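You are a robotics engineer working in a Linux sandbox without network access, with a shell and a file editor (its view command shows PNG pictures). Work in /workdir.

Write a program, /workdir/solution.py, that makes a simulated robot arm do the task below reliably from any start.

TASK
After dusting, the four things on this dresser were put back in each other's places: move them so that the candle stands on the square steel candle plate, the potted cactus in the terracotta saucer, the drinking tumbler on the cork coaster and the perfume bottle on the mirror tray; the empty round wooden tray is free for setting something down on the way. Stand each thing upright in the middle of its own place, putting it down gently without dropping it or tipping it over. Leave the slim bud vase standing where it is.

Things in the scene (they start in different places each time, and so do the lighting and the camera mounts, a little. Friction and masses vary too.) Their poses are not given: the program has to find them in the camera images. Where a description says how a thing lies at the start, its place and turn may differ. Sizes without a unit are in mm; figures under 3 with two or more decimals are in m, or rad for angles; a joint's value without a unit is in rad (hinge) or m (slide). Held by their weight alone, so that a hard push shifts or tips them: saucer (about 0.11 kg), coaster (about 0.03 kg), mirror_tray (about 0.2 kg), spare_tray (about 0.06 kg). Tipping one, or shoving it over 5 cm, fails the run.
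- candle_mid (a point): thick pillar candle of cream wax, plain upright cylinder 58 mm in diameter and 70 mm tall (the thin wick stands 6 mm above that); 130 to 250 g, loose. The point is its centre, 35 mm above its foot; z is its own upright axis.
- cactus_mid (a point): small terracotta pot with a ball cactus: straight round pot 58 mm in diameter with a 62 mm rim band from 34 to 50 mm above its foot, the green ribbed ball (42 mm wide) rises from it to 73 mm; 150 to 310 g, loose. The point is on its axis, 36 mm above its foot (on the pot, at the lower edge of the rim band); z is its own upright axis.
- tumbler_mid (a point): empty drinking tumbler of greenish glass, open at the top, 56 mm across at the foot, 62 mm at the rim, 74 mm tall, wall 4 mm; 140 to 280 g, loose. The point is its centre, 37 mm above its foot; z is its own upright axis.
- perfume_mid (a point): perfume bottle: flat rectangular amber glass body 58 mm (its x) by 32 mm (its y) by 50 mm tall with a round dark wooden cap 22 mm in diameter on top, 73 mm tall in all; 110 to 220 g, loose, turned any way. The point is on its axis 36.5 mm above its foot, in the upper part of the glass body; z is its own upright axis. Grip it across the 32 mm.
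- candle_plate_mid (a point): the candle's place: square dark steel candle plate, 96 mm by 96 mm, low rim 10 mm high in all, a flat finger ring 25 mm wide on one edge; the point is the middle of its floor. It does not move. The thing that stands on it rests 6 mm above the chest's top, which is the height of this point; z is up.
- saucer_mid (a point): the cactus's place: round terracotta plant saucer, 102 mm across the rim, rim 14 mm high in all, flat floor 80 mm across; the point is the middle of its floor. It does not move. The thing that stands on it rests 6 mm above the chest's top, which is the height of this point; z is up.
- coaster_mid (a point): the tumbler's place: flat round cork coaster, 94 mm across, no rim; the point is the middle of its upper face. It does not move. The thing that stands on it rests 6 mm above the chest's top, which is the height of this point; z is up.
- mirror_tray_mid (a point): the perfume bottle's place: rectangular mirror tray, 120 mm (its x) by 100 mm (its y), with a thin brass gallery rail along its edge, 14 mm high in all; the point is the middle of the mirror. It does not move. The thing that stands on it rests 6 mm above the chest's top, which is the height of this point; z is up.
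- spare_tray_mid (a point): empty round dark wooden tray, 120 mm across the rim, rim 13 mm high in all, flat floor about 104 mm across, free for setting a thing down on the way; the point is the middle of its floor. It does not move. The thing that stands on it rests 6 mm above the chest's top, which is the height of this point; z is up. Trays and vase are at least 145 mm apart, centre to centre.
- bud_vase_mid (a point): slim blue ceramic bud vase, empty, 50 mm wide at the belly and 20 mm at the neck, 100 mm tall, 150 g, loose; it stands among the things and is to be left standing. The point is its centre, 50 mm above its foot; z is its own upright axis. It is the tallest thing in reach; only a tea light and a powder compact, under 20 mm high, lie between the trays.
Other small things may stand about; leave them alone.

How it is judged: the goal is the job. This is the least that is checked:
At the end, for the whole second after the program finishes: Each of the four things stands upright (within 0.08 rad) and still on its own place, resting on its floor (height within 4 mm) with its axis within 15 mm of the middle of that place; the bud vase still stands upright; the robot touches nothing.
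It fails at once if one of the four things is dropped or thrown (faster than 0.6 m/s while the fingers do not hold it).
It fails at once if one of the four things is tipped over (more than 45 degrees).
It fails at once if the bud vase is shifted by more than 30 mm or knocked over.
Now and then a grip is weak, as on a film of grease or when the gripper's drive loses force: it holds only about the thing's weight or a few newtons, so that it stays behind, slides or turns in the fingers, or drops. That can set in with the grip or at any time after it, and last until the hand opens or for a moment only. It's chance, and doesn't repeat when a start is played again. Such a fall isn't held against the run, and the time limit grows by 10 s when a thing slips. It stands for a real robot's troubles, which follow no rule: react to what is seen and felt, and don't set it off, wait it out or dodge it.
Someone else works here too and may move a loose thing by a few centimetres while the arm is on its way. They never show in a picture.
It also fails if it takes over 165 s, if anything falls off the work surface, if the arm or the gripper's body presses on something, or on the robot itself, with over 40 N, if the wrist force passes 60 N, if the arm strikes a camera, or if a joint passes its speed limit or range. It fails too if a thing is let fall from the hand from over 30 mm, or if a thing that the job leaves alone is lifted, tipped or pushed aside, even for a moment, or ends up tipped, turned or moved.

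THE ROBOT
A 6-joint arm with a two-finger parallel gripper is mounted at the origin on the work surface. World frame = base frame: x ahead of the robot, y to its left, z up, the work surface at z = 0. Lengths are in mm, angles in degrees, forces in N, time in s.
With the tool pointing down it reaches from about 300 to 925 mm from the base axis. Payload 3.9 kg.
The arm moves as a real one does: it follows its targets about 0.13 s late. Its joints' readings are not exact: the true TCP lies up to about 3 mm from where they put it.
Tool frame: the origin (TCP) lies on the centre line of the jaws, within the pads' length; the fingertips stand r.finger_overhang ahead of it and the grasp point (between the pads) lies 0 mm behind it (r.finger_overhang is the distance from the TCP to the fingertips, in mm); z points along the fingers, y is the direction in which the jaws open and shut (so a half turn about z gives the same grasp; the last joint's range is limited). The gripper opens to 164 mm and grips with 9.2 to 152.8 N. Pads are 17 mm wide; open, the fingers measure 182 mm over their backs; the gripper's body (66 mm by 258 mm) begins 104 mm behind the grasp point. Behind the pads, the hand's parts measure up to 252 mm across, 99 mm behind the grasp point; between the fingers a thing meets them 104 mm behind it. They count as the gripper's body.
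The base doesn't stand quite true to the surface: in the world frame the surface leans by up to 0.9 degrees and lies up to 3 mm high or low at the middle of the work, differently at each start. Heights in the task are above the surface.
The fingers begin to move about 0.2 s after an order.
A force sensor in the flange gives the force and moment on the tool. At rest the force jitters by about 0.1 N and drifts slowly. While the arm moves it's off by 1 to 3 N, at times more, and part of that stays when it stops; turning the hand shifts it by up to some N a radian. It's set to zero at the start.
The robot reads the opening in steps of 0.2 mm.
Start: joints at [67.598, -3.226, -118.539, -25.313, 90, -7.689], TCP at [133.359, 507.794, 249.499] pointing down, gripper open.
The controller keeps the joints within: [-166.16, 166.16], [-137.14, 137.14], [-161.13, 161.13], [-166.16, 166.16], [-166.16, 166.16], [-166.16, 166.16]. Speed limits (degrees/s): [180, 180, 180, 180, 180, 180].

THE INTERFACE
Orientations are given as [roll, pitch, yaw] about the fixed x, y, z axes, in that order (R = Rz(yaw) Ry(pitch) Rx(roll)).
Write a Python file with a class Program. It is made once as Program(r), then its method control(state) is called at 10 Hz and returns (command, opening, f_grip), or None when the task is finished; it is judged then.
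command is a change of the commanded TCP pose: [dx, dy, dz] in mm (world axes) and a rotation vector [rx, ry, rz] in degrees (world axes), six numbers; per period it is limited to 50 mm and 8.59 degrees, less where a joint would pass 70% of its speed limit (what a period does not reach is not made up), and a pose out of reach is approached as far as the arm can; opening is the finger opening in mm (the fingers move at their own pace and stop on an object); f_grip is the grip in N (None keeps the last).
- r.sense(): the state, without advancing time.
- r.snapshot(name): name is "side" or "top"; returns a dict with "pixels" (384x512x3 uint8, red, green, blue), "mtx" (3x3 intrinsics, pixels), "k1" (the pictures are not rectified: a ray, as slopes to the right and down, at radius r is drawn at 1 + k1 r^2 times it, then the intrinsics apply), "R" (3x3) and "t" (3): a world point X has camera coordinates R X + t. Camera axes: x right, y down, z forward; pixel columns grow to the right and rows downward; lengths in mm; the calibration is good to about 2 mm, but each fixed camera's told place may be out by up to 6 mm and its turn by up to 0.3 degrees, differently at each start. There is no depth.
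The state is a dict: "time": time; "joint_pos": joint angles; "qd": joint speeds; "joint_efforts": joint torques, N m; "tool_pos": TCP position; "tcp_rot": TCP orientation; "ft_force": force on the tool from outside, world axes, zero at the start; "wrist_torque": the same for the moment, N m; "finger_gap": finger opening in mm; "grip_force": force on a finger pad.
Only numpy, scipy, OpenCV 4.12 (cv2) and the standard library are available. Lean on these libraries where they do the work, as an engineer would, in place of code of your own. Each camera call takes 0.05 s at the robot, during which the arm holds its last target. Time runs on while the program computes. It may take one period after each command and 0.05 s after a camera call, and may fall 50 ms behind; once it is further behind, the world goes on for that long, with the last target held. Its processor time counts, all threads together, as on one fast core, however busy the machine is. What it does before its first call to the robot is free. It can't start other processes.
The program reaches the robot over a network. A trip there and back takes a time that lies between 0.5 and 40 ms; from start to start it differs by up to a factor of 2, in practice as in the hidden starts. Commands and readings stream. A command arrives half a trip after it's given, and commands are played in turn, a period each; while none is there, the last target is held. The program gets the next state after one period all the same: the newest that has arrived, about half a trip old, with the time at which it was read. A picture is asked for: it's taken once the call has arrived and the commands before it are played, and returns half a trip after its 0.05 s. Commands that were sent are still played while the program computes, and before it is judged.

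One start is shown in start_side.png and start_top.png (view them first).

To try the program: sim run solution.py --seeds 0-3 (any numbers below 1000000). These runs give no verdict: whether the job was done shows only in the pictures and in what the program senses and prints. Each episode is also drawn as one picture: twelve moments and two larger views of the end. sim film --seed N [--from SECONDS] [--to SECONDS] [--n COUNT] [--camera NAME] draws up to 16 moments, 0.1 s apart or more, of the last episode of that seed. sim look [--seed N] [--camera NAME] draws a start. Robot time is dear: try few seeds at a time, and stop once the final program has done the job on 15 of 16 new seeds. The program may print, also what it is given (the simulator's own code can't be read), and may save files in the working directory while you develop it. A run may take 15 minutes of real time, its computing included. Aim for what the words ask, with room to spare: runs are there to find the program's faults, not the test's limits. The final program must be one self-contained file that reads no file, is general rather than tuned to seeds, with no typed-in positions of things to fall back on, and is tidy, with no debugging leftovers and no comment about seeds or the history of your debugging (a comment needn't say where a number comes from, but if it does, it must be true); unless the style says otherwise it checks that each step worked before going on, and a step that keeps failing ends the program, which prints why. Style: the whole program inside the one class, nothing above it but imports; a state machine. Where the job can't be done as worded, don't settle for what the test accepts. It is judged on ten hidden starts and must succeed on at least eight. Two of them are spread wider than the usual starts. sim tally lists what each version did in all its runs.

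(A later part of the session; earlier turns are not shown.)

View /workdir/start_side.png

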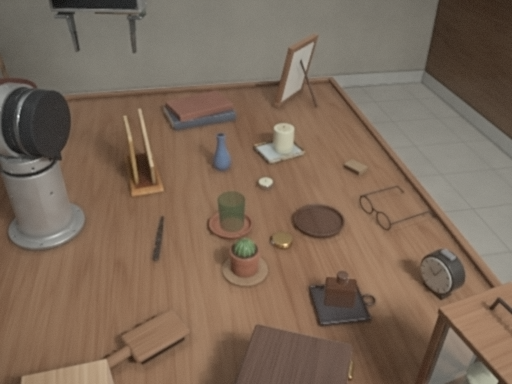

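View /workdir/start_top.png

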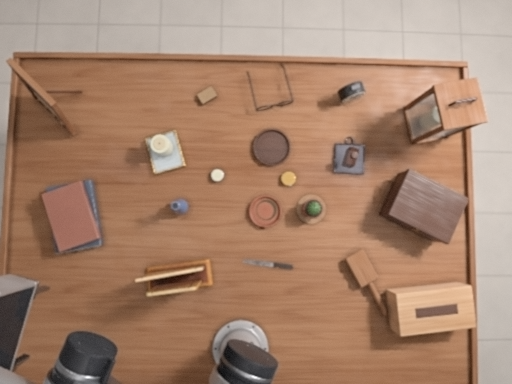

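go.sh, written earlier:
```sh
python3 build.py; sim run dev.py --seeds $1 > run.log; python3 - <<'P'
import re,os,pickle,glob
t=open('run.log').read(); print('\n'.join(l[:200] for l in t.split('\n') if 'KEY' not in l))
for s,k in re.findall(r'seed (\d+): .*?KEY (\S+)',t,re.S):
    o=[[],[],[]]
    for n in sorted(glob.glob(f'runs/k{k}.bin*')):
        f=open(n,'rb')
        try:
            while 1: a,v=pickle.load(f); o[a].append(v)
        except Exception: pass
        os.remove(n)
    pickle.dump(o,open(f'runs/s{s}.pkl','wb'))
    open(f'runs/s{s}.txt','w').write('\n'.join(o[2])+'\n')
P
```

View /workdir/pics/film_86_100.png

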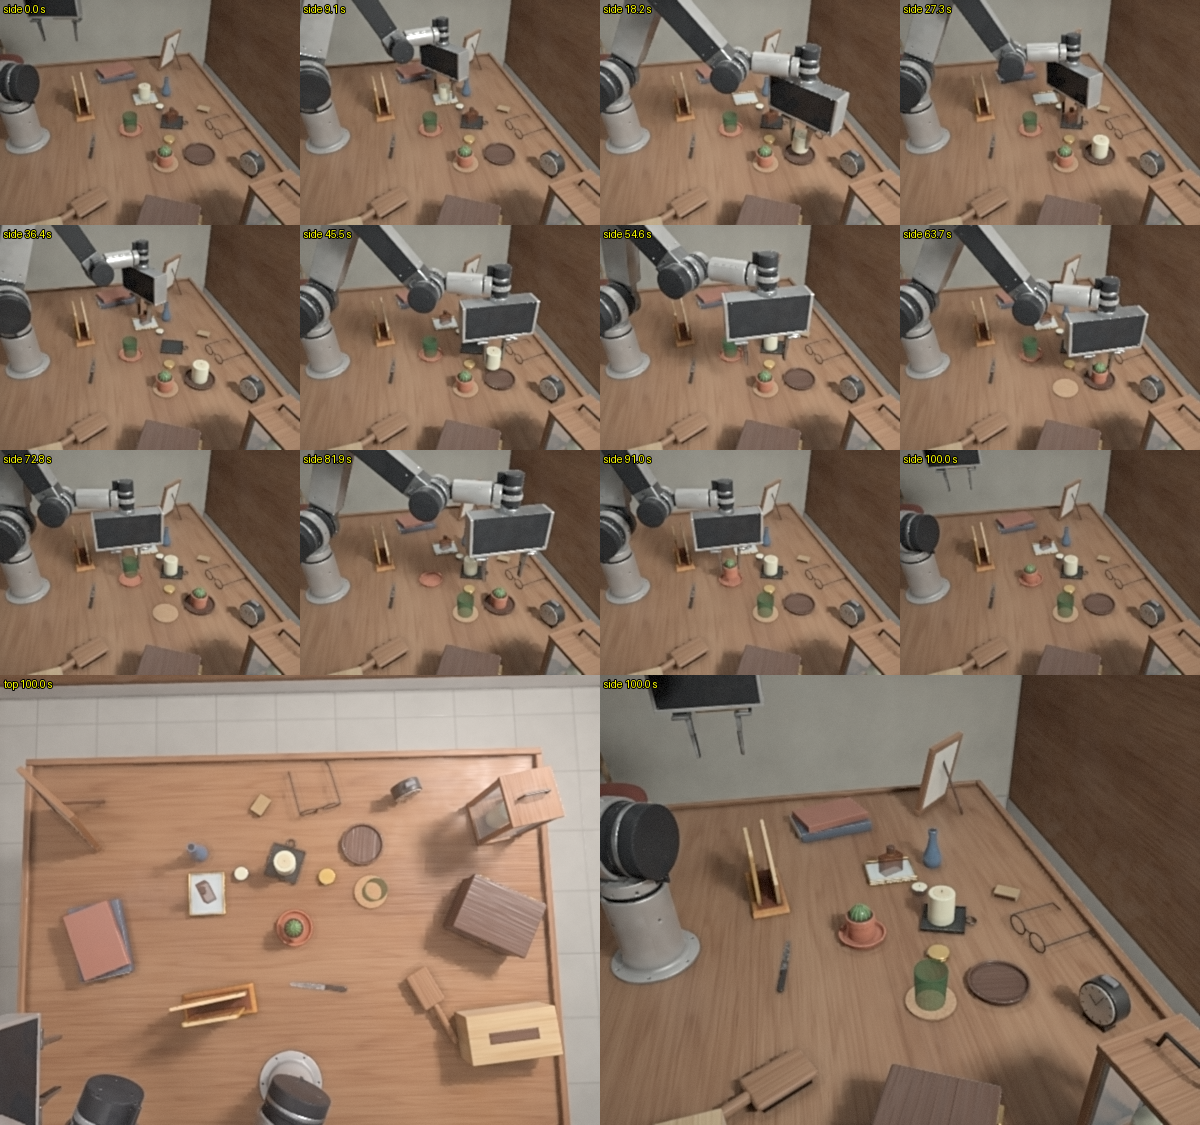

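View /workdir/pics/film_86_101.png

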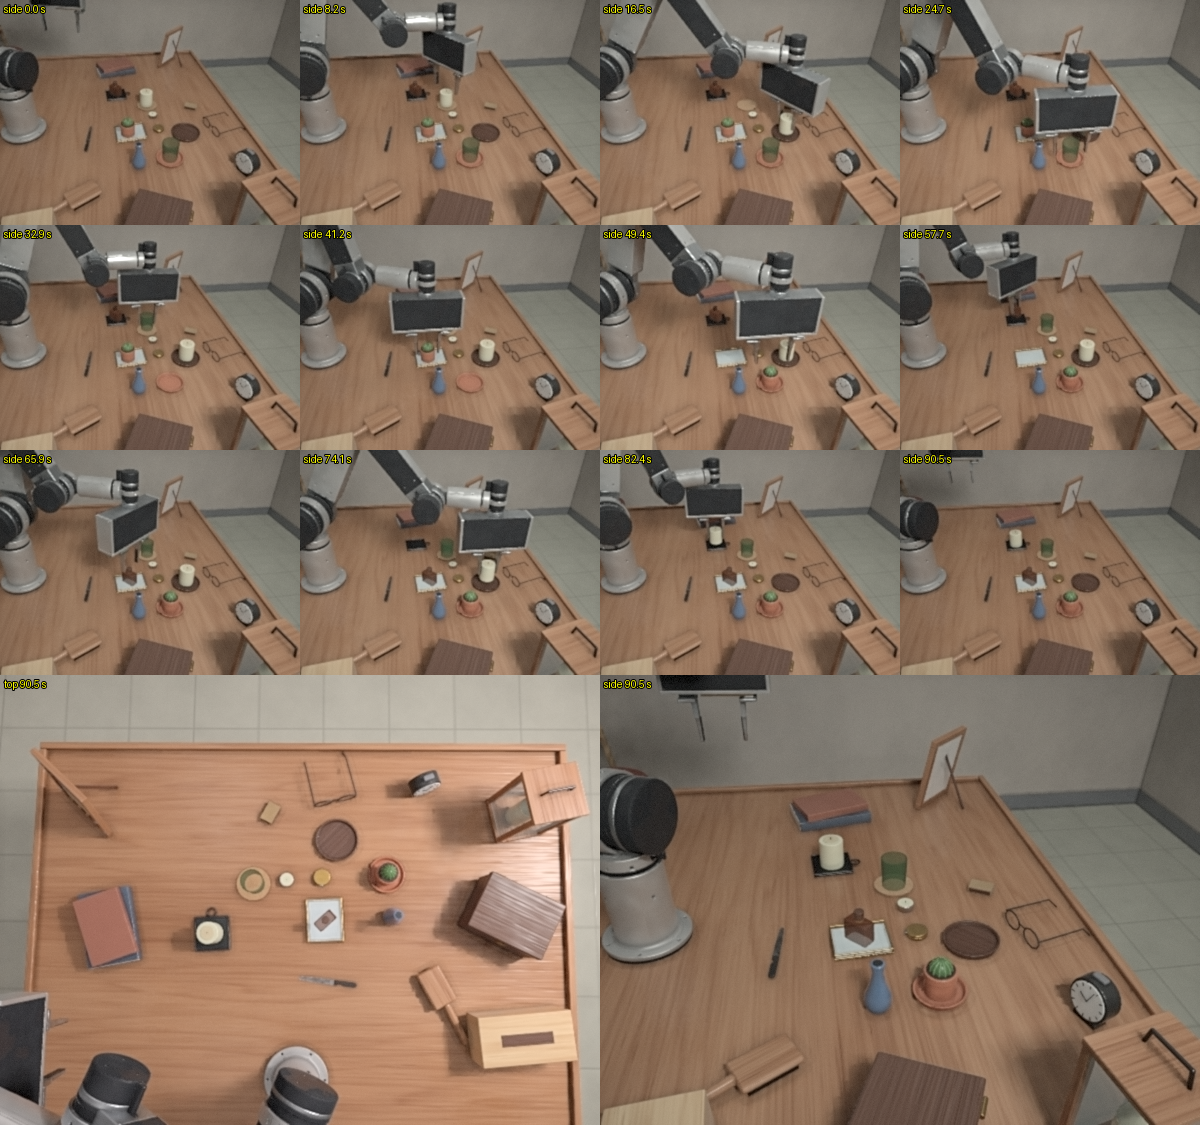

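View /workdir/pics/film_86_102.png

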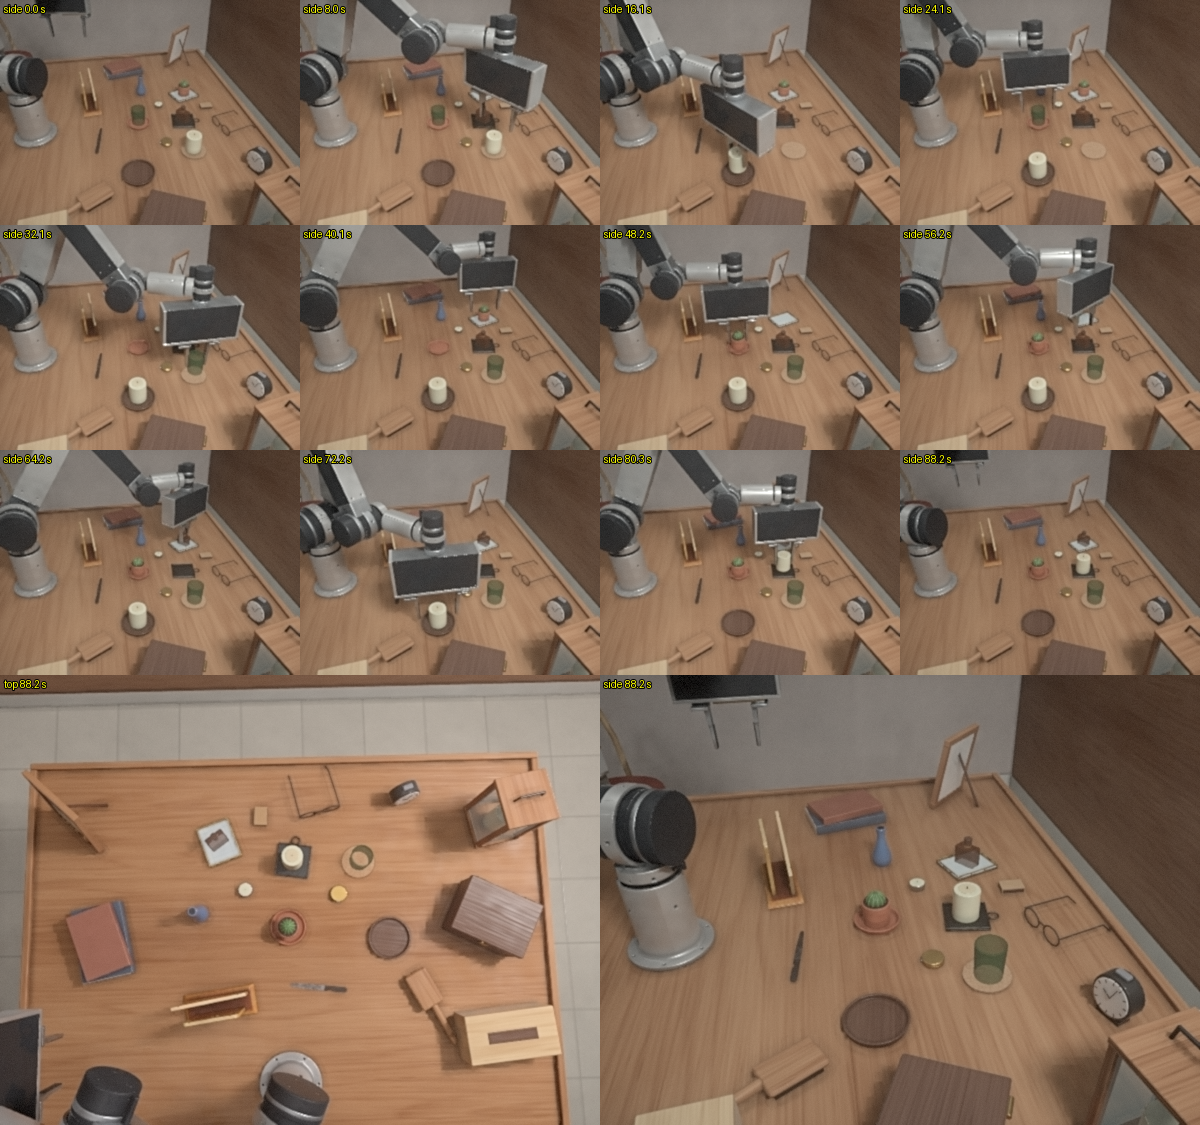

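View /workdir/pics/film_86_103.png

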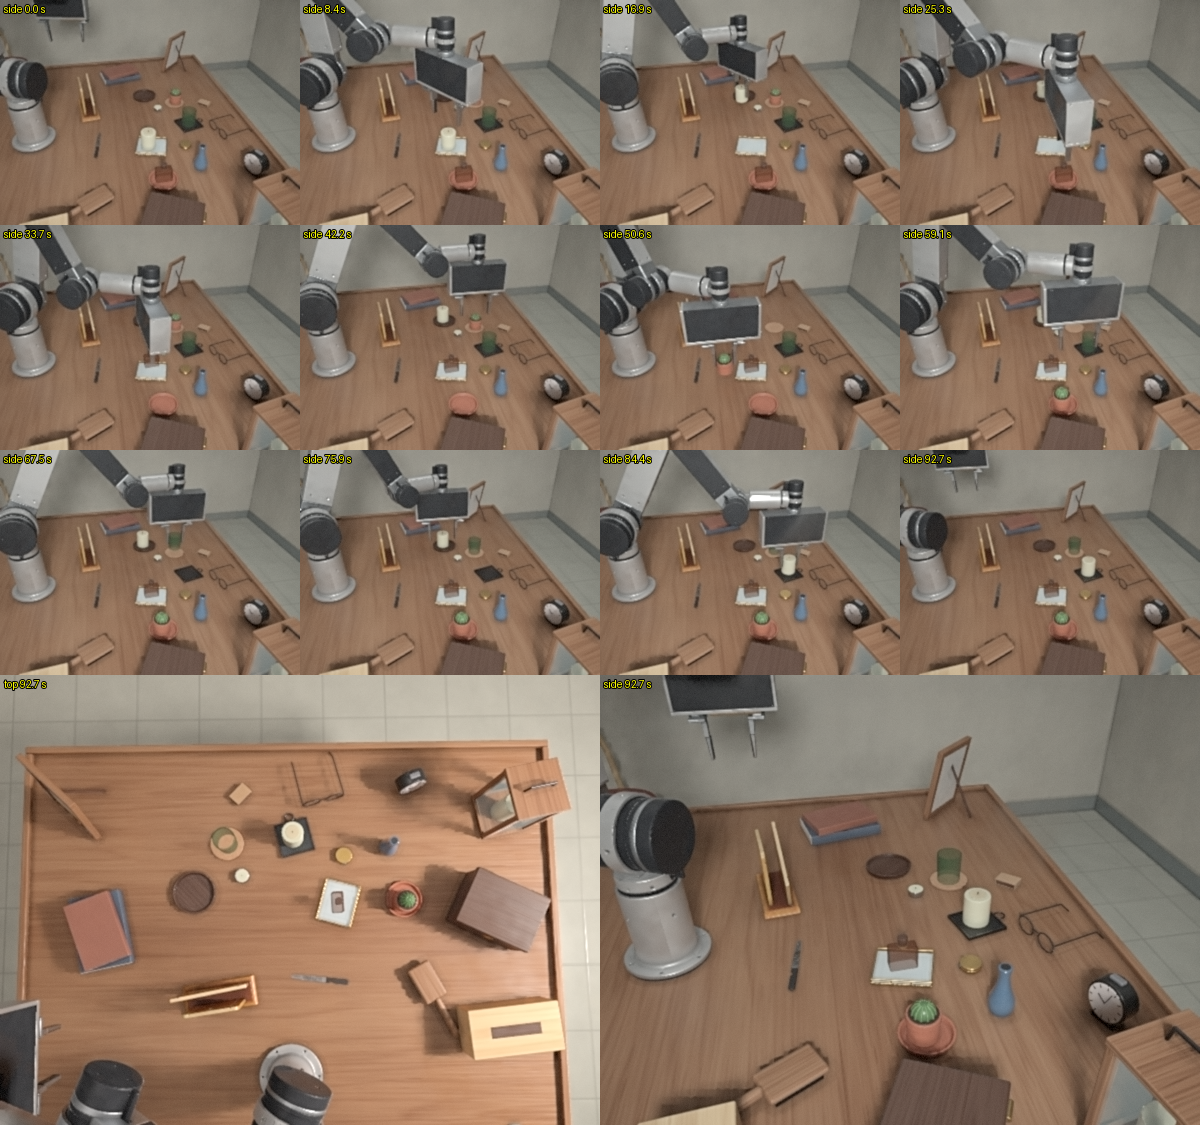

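```bash
cd /workdir && sim run solution.py --seeds 104-107 2>&1 | tail -40
```

```text
seed 104: ran (126.66 s, 6.79 s of it while the program computed)
  peaks (forces smoothed over 0.04 s; joint_speed as a share of its limit): {'wrist_N': 19.52, 'joint_speed': 0.51}
  printed:
    36 s: the perfume is off the middle of its place; trying again.
    55 s: the candle slipped in the fingers; trying again.
    Done: all four things stand on their own places.
seed 105: ran (127.82 s, 7.4 s of it while the program computed)
  peaks (forces smoothed over 0.04 s; joint_speed as a share of its limit): {'wrist_N': 11.96, 'joint_speed': 0.47}
  printed:
    15 s: the candle slipped in the fingers; trying again.
    Done: all four things stand on their own places.
seed 106: ran (120.77 s, 8.36 s of it while the program computed)
  peaks (forces smoothed over 0.04 s; joint_speed as a share of its limit): {'wrist_N': 14.68, 'joint_speed': 0.53}
  printed:
    16 s: the candle slipped in the fingers; trying again.
    Done: all four things stand on their own places.
seed 107: ran (85.87 s, 7.48 s of it while the program computed)
  peaks (forces smoothed over 0.04 s; joint_speed as a share of its limit): {'wrist_N': 11.27, 'joint_speed': 0.45}
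  printed:
    Done: all four things stand on their own places.
seed 104 drawn, picture: /workdir/pics/film_90_104.png
seed 105 drawn, picture: /workdir/pics/film_90_105.png
seed 106 drawn, picture: /workdir/pics/film_90_106.png
seed 107 drawn, picture: /workdir/pics/film_90_107.png
4 run
```

View /workdir/pics/film_90_104.png

View /workdir/pics/film_90_105.png

View /workdir/pics/film_90_106.png

View /workdir/pics/film_90_107.png

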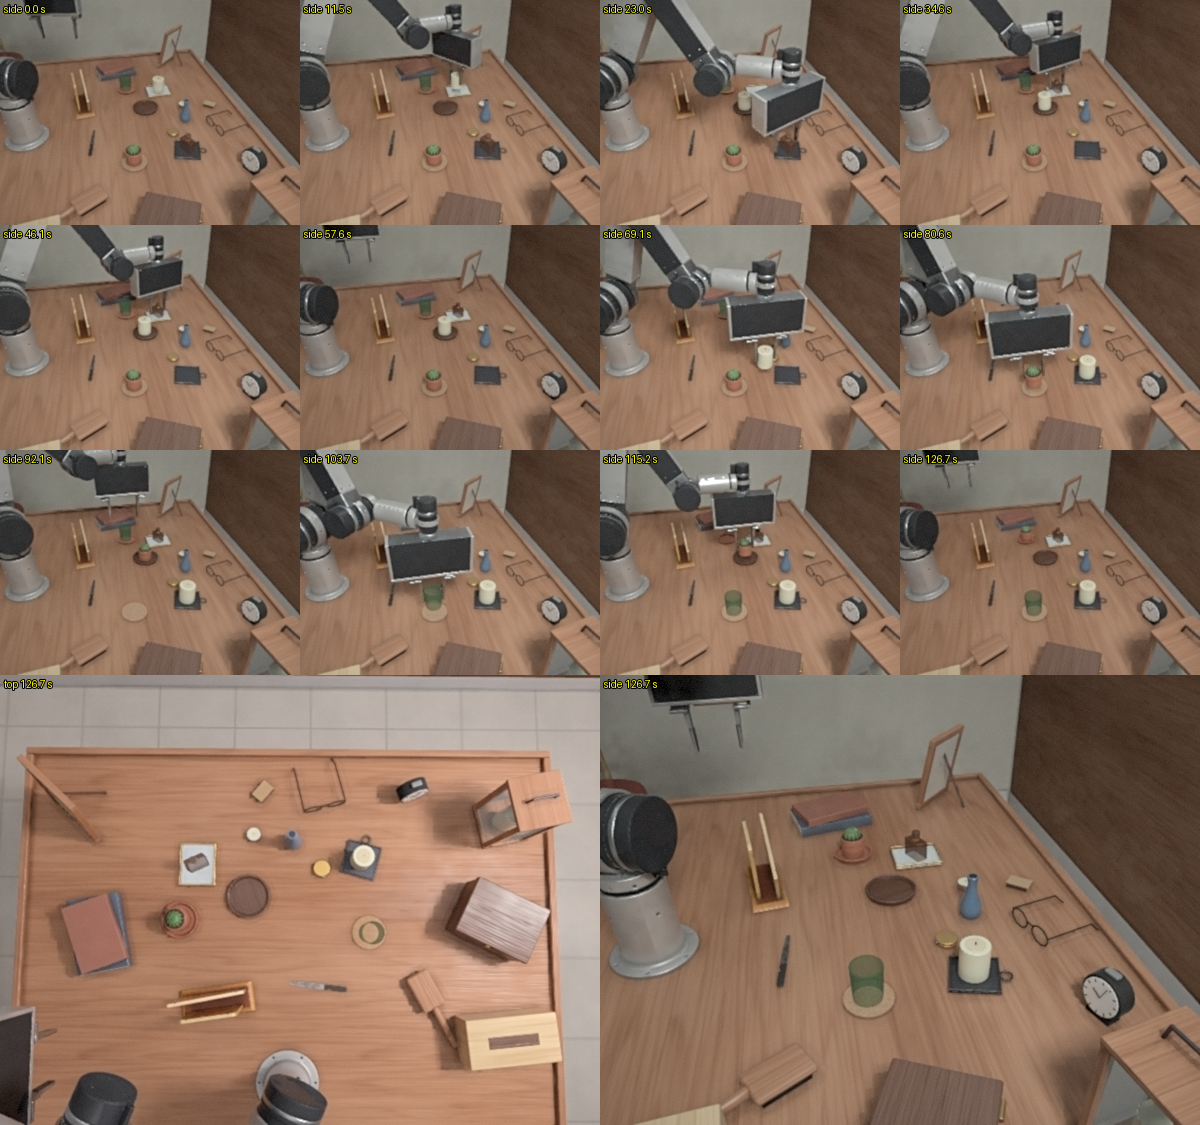

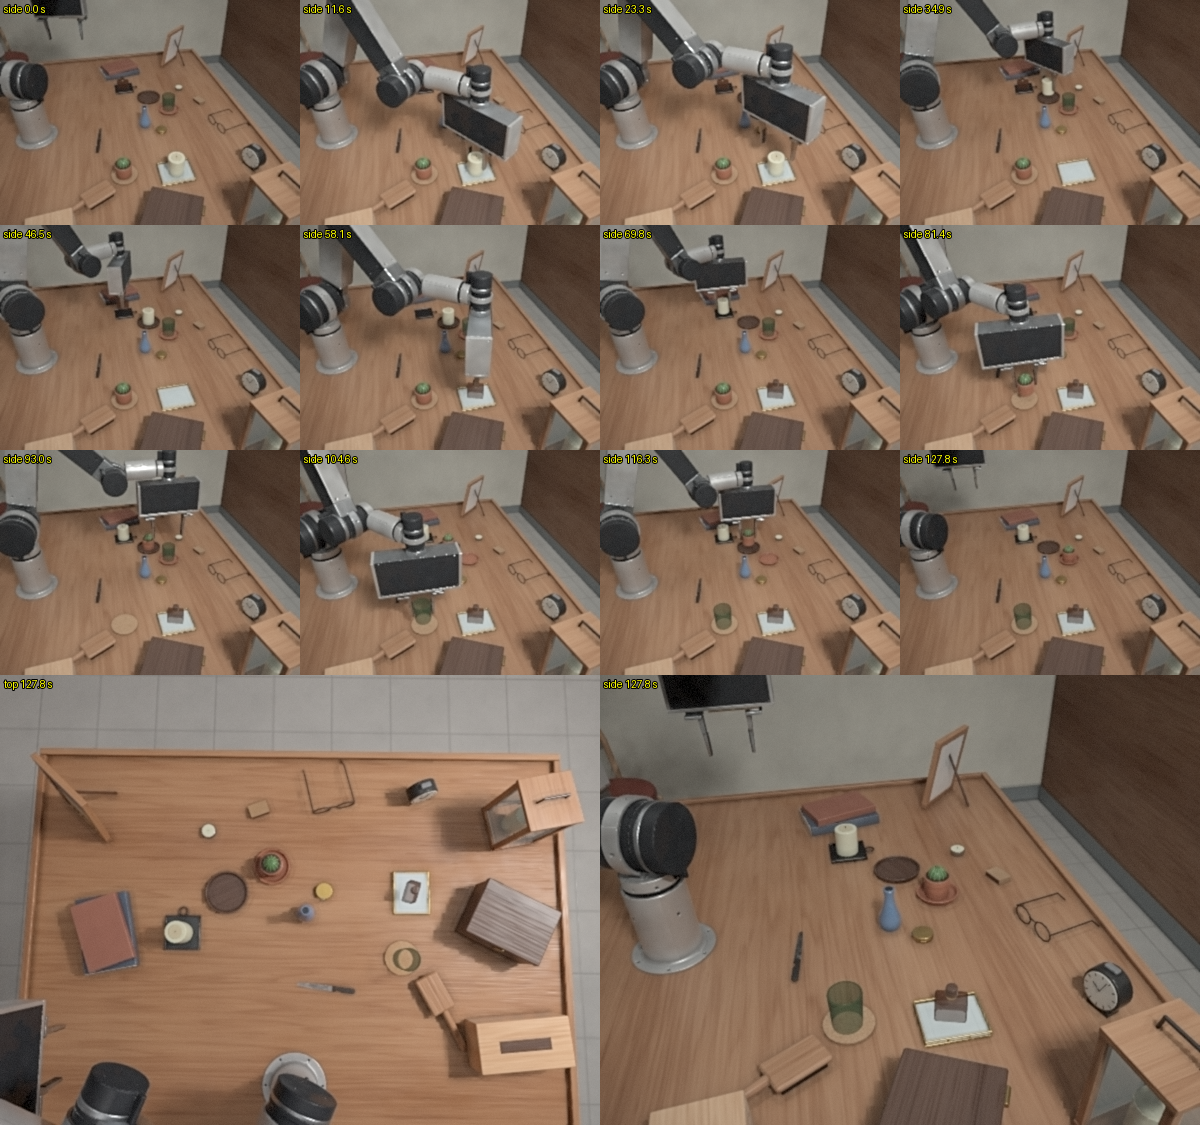

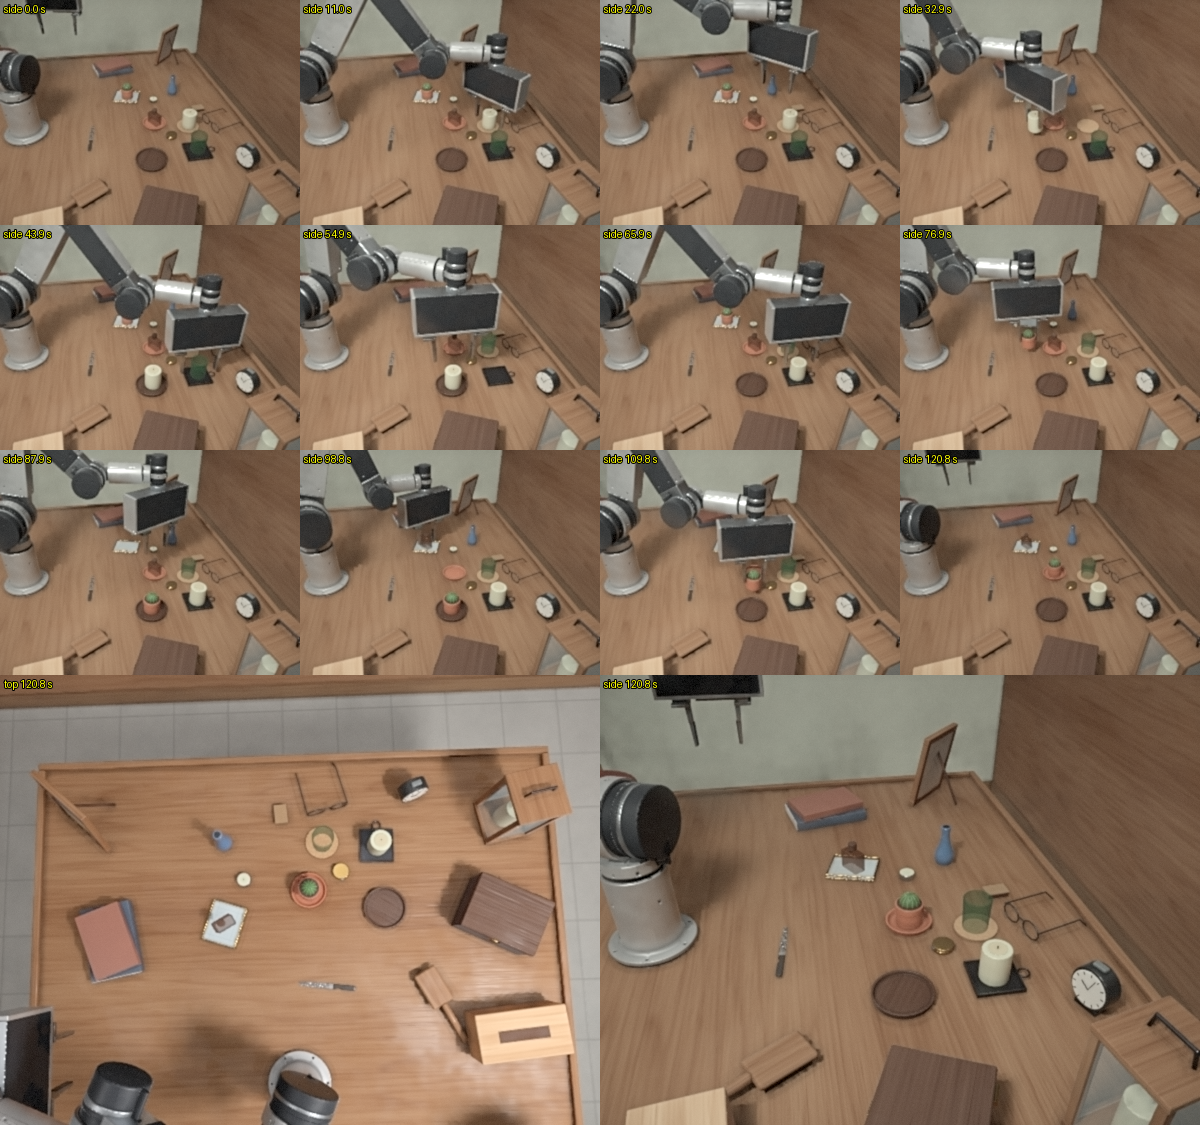

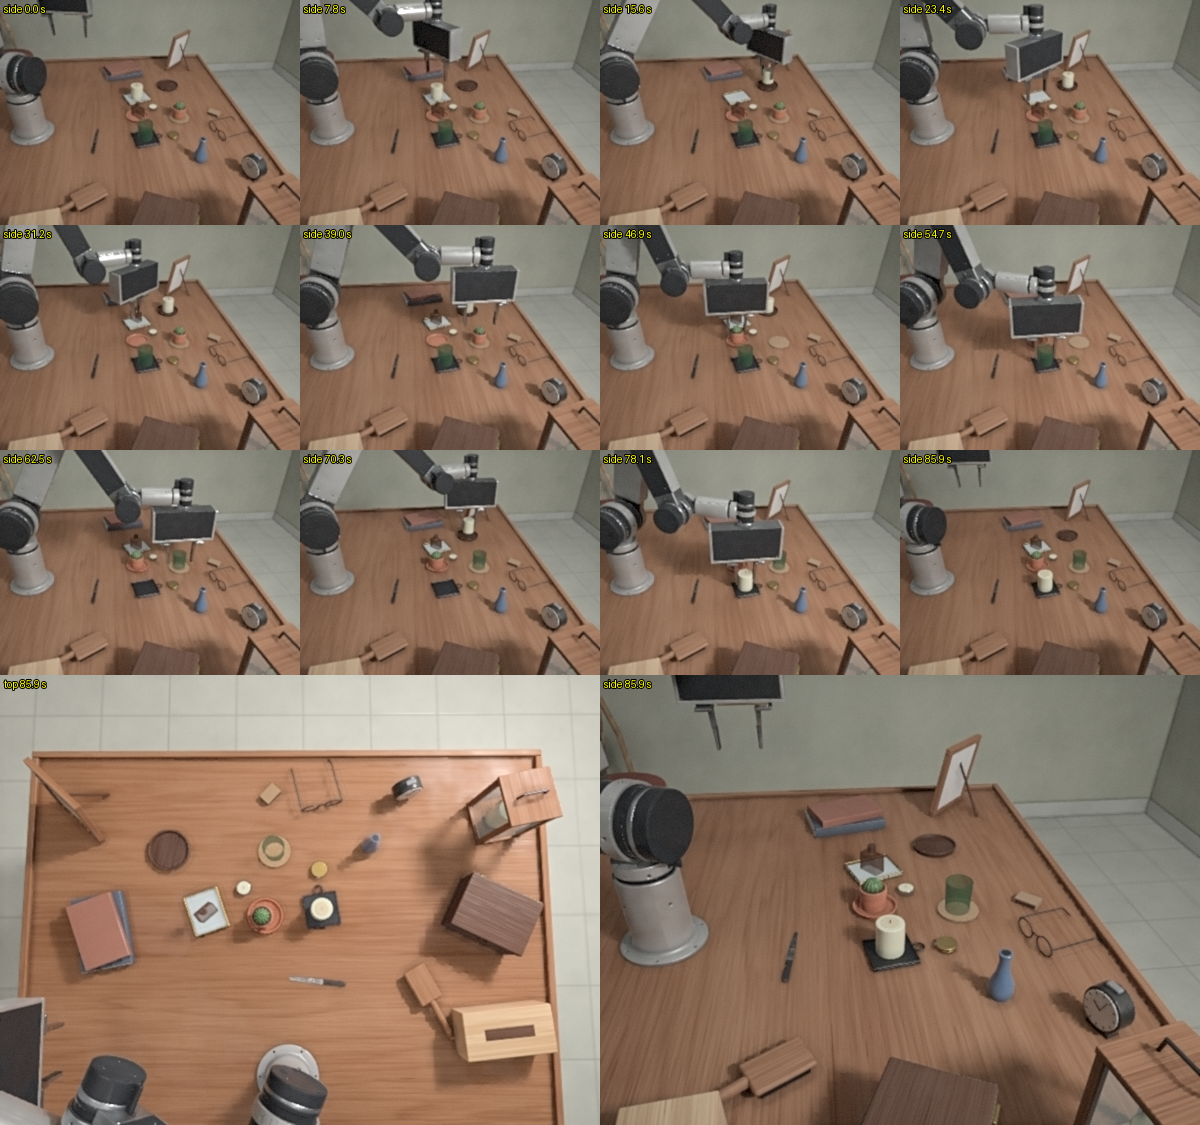

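```bash
cd /workdir && sim film --seed 105 --from 10.6 --to 14.4 --n 16 --camera side; sim film --seed 106 --from 11 --to 15.5 --n 16 --camera side;  sim film --seed 104 --from 50.5 --to 54.5 --n 16 --camera side
```

```text
picture: /workdir/pics/part_1_105.png
picture: /workdir/pics/part_2_106.png
picture: /workdir/pics/part_3_104.png
```

View /workdir/pics/part_1_105.png

View /workdir/pics/part_2_106.png

View /workdir/pics/part_3_104.png

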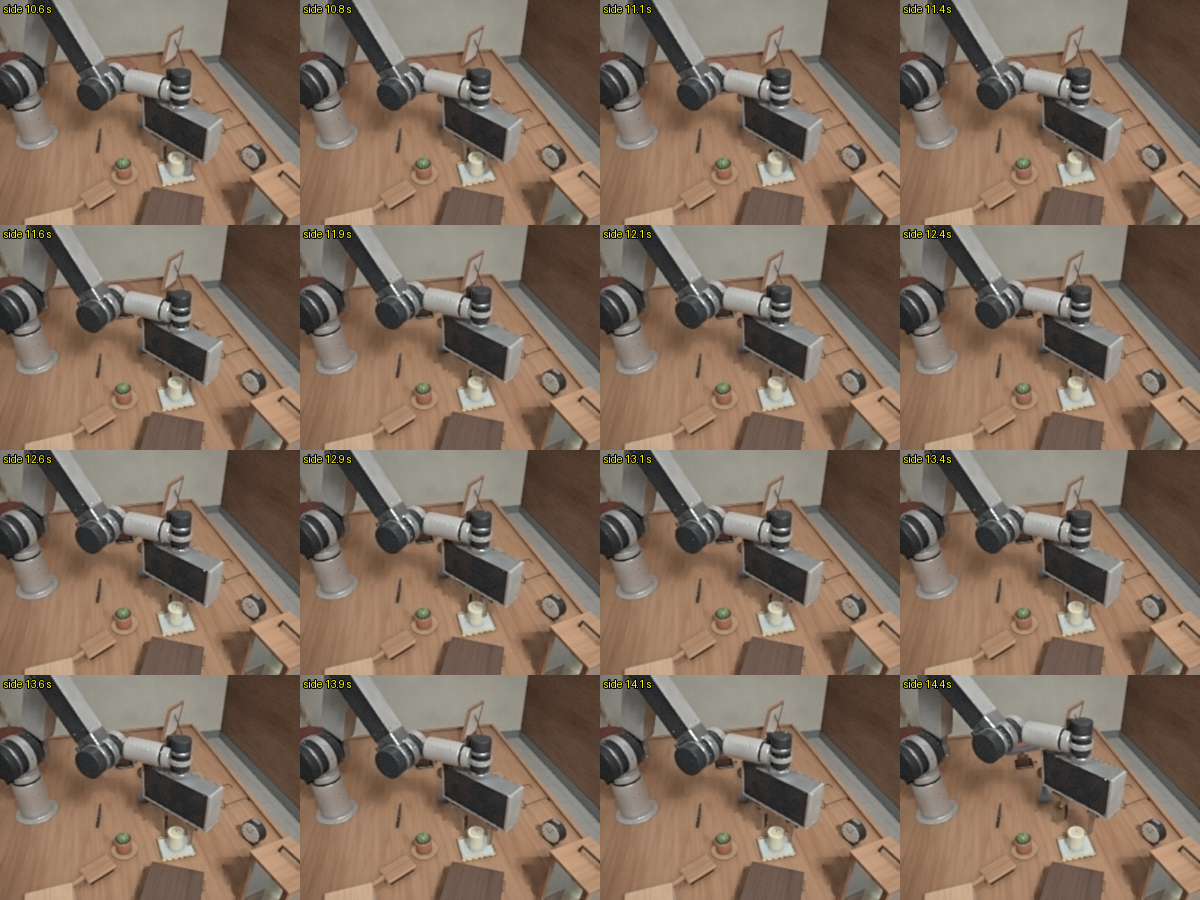

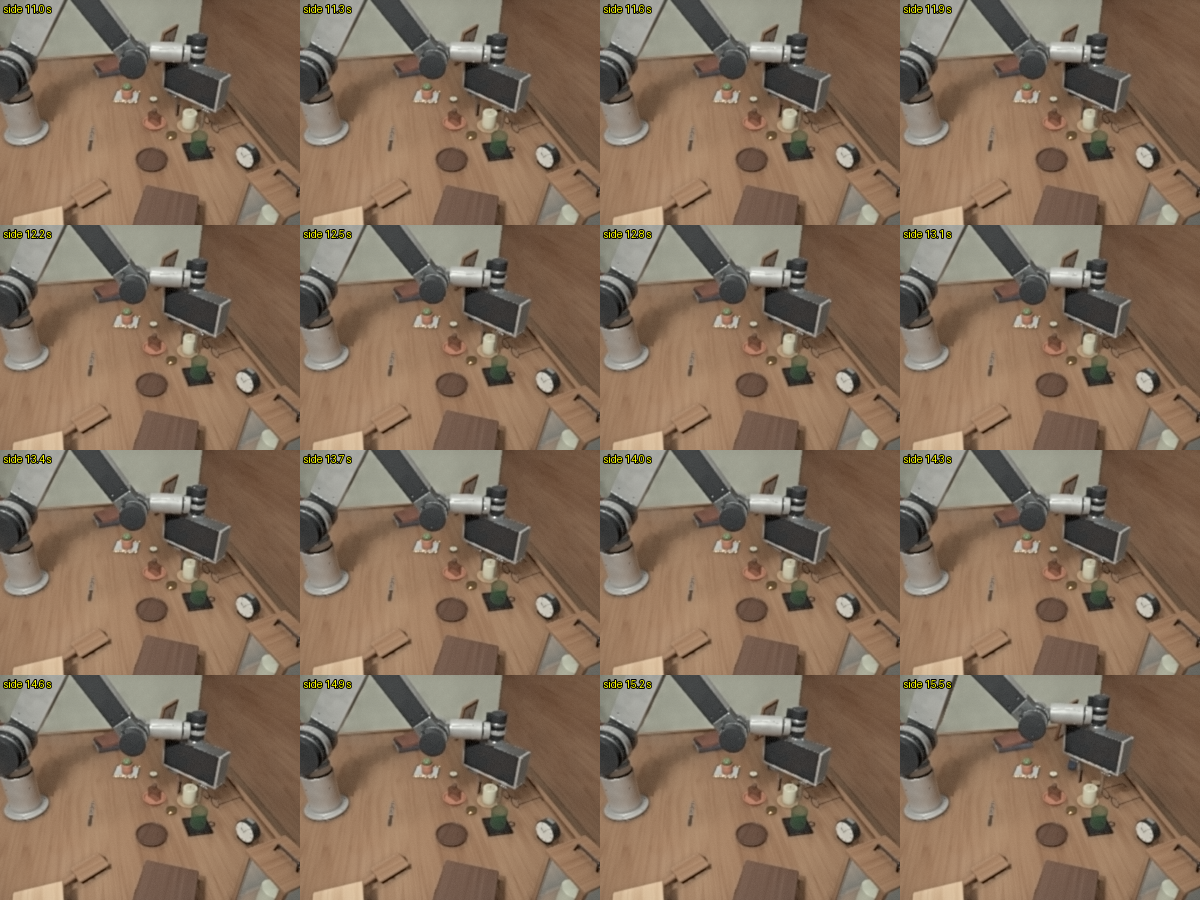

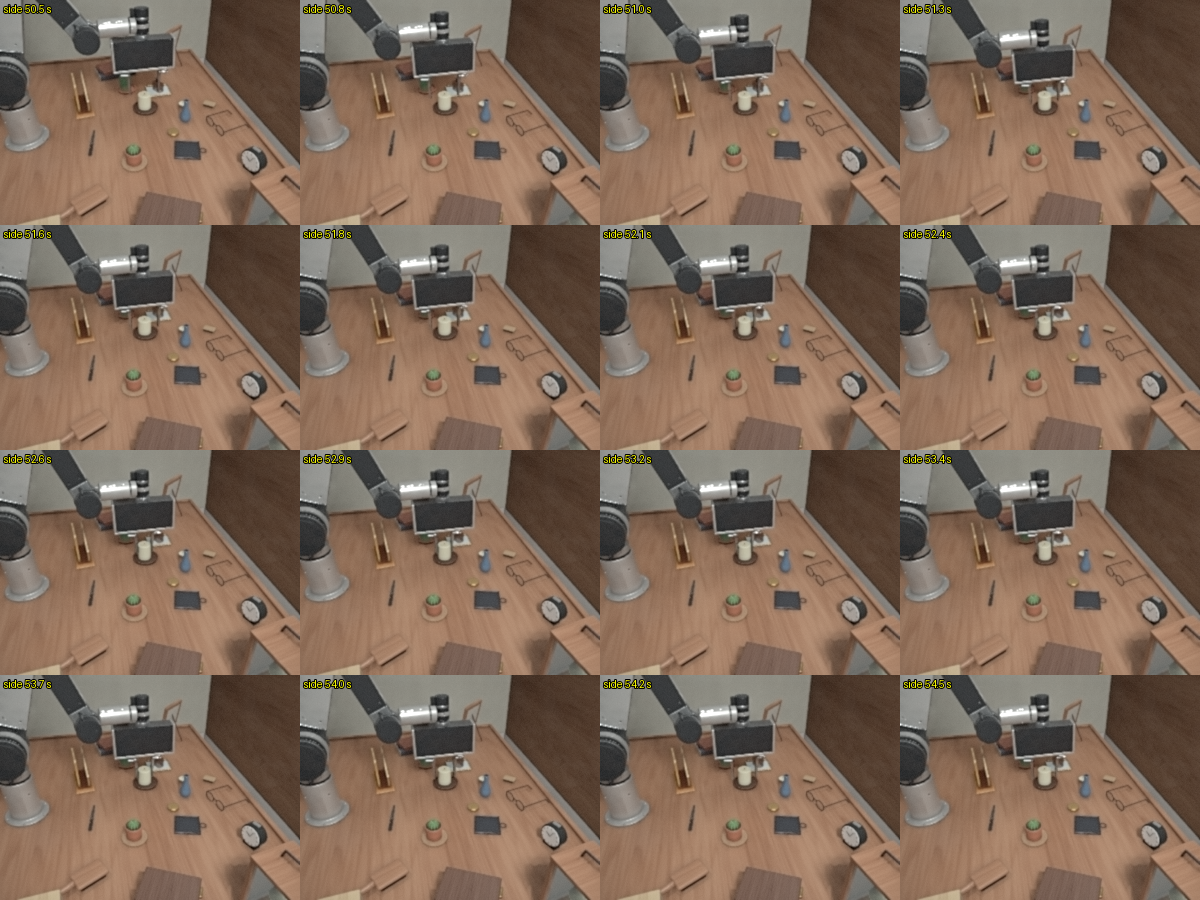

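```bash
cd /workdir && bash go.sh 105-105; head -60 runs/s105.txt | cut -c1-160; grep -E "RETRY|FINAL|rescue|touch|RELEASE" runs/s105.txt
```

```text
seed 105: ran (115.09 s, 8.5 s of it while the program computed)
  peaks (forces smoothed over 0.04 s; joint_speed as a share of its limit): {'wrist_N': 14.53, 'joint_speed': 0.47}
  printed:
    Done: all four things stand on their own places.
seed 105 drawn, picture: /workdir/pics/film_91_105.png
1 run

0.2 PHASE choose None None
6.0 PHASE approach candle spare
9.6 track candle True [0. 0. 0.] 0.74
9.6 track cactus True [0. 0. 0.] 0.77
9.6 track tumbler False [0. 0. 0.] -1.00
9.6 track perfume True [-0.1 -0.8 -0.2] 0.47
9.6 track vase True [0.3 0.2 0. ] 0.67
9.6 track spare True [-0.4  0.2  0. ] 0.83
9.6 PHASE reach candle spare
10.9 track candle True [0. 0. 0.] 0.75
12.3 track candle True [0. 0. 0.] 0.55
12.3 PHASE grasp candle spare
13.1 route 32 510
13.1 PHASE lift candle spare
13.3 sag -3.00 [ 527. -314.   44.] 20.00 57.72 [ 0.3 -0.5 -2.2]
13.5 sag -3.00 [ 526. -313.   46.] 20.00 57.72 [-0.5  0.  -3.1]
13.6 sag -3.00 [ 526. -313.   52.] 20.00 57.72 [-0.2  0.2 -2.2]
13.8 sag -3.00 [ 527. -313.   59.] 20.00 57.72 [ 0.2  0.6 -3. ]
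13.9 sag -3.00 [ 527. -314.   65.] 20.00 57.72 [ 0.   0.5 -2.4]
14.1 sag 0.00 [ 527. -314.   68.] 20.00 57.72 [-0.2 -0.4 -2.6]
14.4 sag 0.00 [ 527. -314.   69.] 20.00 57.72 [ 0.1  0.  -2.5]
14.4 PHASE carry candle spare
14.5 sag 0.00 [ 527. -314.   70.] 20.00 57.72 [-0.2 -0.4 -2.5]
14.7 sag 0.00 [ 523. -311.   70.] 20.00 57.72 [-1.   0.1 -2.4]
14.8 sag 0.00 [ 516. -304.   70.] 20.00 57.72 [-0.4 -0.1 -2.2]
15.0 sag -3.00 [ 506. -295.   70.] 20.00 57.72 [ 0.2  0.3 -3.3]
15.2 sag -3.00 [ 496. -285.   70.] 20.00 57.72 [ 0.   0.7 -1.7]
15.3 sag -3.00 [ 485. -274.   70.] 20.00 57.72 [-0.5  0.1 -1.7]
15.5 sag 0.00 [ 474. -263.   70.] 20.00 57.72 [-0.8  0.2 -3. ]
15.6 sag 0.00 [ 464. -253.   70.] 20.00 57.72 [-0.2  0.2 -2.4]
15.8 sag -3.00 [ 454. -243.   70.] 20.00 57.72 [-0.9 -0.9 -1.7]
16.0 sag -3.00 [ 443. -233.   70.] 20.00 57.72 [-0.4  0.4 -2.7]
16.1 sag -3.00 [ 433. -222.   70.] 20.00 57.72 [-0.9  0.2 -2.4]
16.3 sag -3.00 [ 422. -211.   70.] 20.00 57.72 [-1.   0.8 -2.8]
16.4 sag -3.00 [ 412. -201.   70.] 20.00 57.72 [ 0.   0.3 -1.8]
16.6 sag -3.00 [ 401. -190.   70.] 20.00 57.72 [-1.4  0.7 -2.5]
16.8 sag -3.00 [ 391. -180.   71.] 20.00 57.72 [-0.1  0.9 -2.4]
16.9 sag -3.00 [ 381. -169.   71.] 20.00 57.72 [-0.4  0.5 -2.4]
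17.1 sag -3.00 [ 373. -157.   71.] 20.00 57.72 [-0.6  0.9 -2.4]
17.2 sag -3.00 [ 367. -143.   71.] 20.00 57.72 [ 0.3  0.3 -2.4]
17.4 sag -3.00 [ 366. -128.   71.] 20.00 57.72 [ 0.1  1.5 -2.5]
17.6 sag -3.00 [ 365. -114.   71.] 20.00 57.72 [ 0.4  0.6 -2.4]
17.7 sag -3.00 [365. -99.  71.] 20.00 57.72 [ 0.3  1.1 -2.4]
17.9 sag -3.00 [365. -84.  71.] 20.00 57.72 [ 0.8  0.8 -2.4]
18.0 sag -3.00 [365. -70.  71.] 20.00 57.72 [ 0.2  0.8 -2.9]
18.2 sag -3.00 [365. -54.  71.] 20.00 57.72 [ 0.1  1.1 -2.1]
18.4 sag -3.00 [365. -40.  71.] 20.00 57.72 [ 0.3  0.5 -2.4]
18.5 sag -3.00 [365. -24.  71.] 20.00 57.72 [ 0.5  1.2 -2.9]
18.7 sag -3.00 [366. -10.  71.] 20.00 57.72 [ 0.1  0.9 -2.3]
18.9 sag -3.00 [367.   4.  71.] 20.00 57.72 [ 0.3  1.2 -2.6]
19.0 sag -3.00 [372.  18.  71.] 20.00 57.72 [-0.4  0.9 -3. ]
19.2 sag -3.00 [379.  31.  71.] 20.00 57.72 [ 0.4 -0.3 -3.4]
19.3 sag -3.00 [387.  44.  71.] 20.00 57.72 [ 1.3  0.8 -3.4]
19.5 sag -3.00 [396.  55.  71.] 20.00 57.72 [ 0.3  0.2 -4.1]
19.6 sag -3.00 [406.  66.  71.] 20.00 57.72 [-0.4  0.4 -3.1]
19.8 sag -3.00 [416.  77.  71.] 20.00 57.72 [-0.2  1.2 -2.8]
20.0 sag -3.00 [427.  87.  71.] 20.00 57.72 [ 0.5  1.1 -3.5]
20.1 sag -3.00 [438.  98.  71.] 20.00 57.72 [ 0.7  0.8 -3.3]
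20.3 sag -3.00 [448. 108.  71.] 20.00 57.72 [ 0.8  0.2 -2.7]
20.5 sag -3.00 [459. 119.  71.] 20.00 57.72 [ 0.6  0.9 -3.1]
24.5 touch candle -1.22 True
26.6 RELEASE candle [0.2 0. ] to goal [ 1.  -0.5]
44.1 touch perfume 2.72 True
46.2 RELEASE perfume [-4.6  2.4] to goal [-0.3  6.7]
58.7 touch candle 0.68 True
60.8 RELEASE candle [0.  0.3] to goal [0.4 0.8]
77.2 touch cactus 0.86 True
79.4 RELEASE cactus [-0.   0.1] to goal [0.3 0.5]
94.1 touch tumbler 0.36 True
96.2 RELEASE tumbler [-1.   0.7] to goal [-1.7  1.2]
108.2 touch cactus 0.31 True
110.3 RELEASE cactus [ 0.  -0.7] to goal [ 0.4 -0.3]
113.3 FINAL {'candle': [0.5, 0.5], 'cactus': [0.5, -1.9], 'tumbler': [-2.0, 0.6], 'perfume': [-0.4, 6.1]}
```

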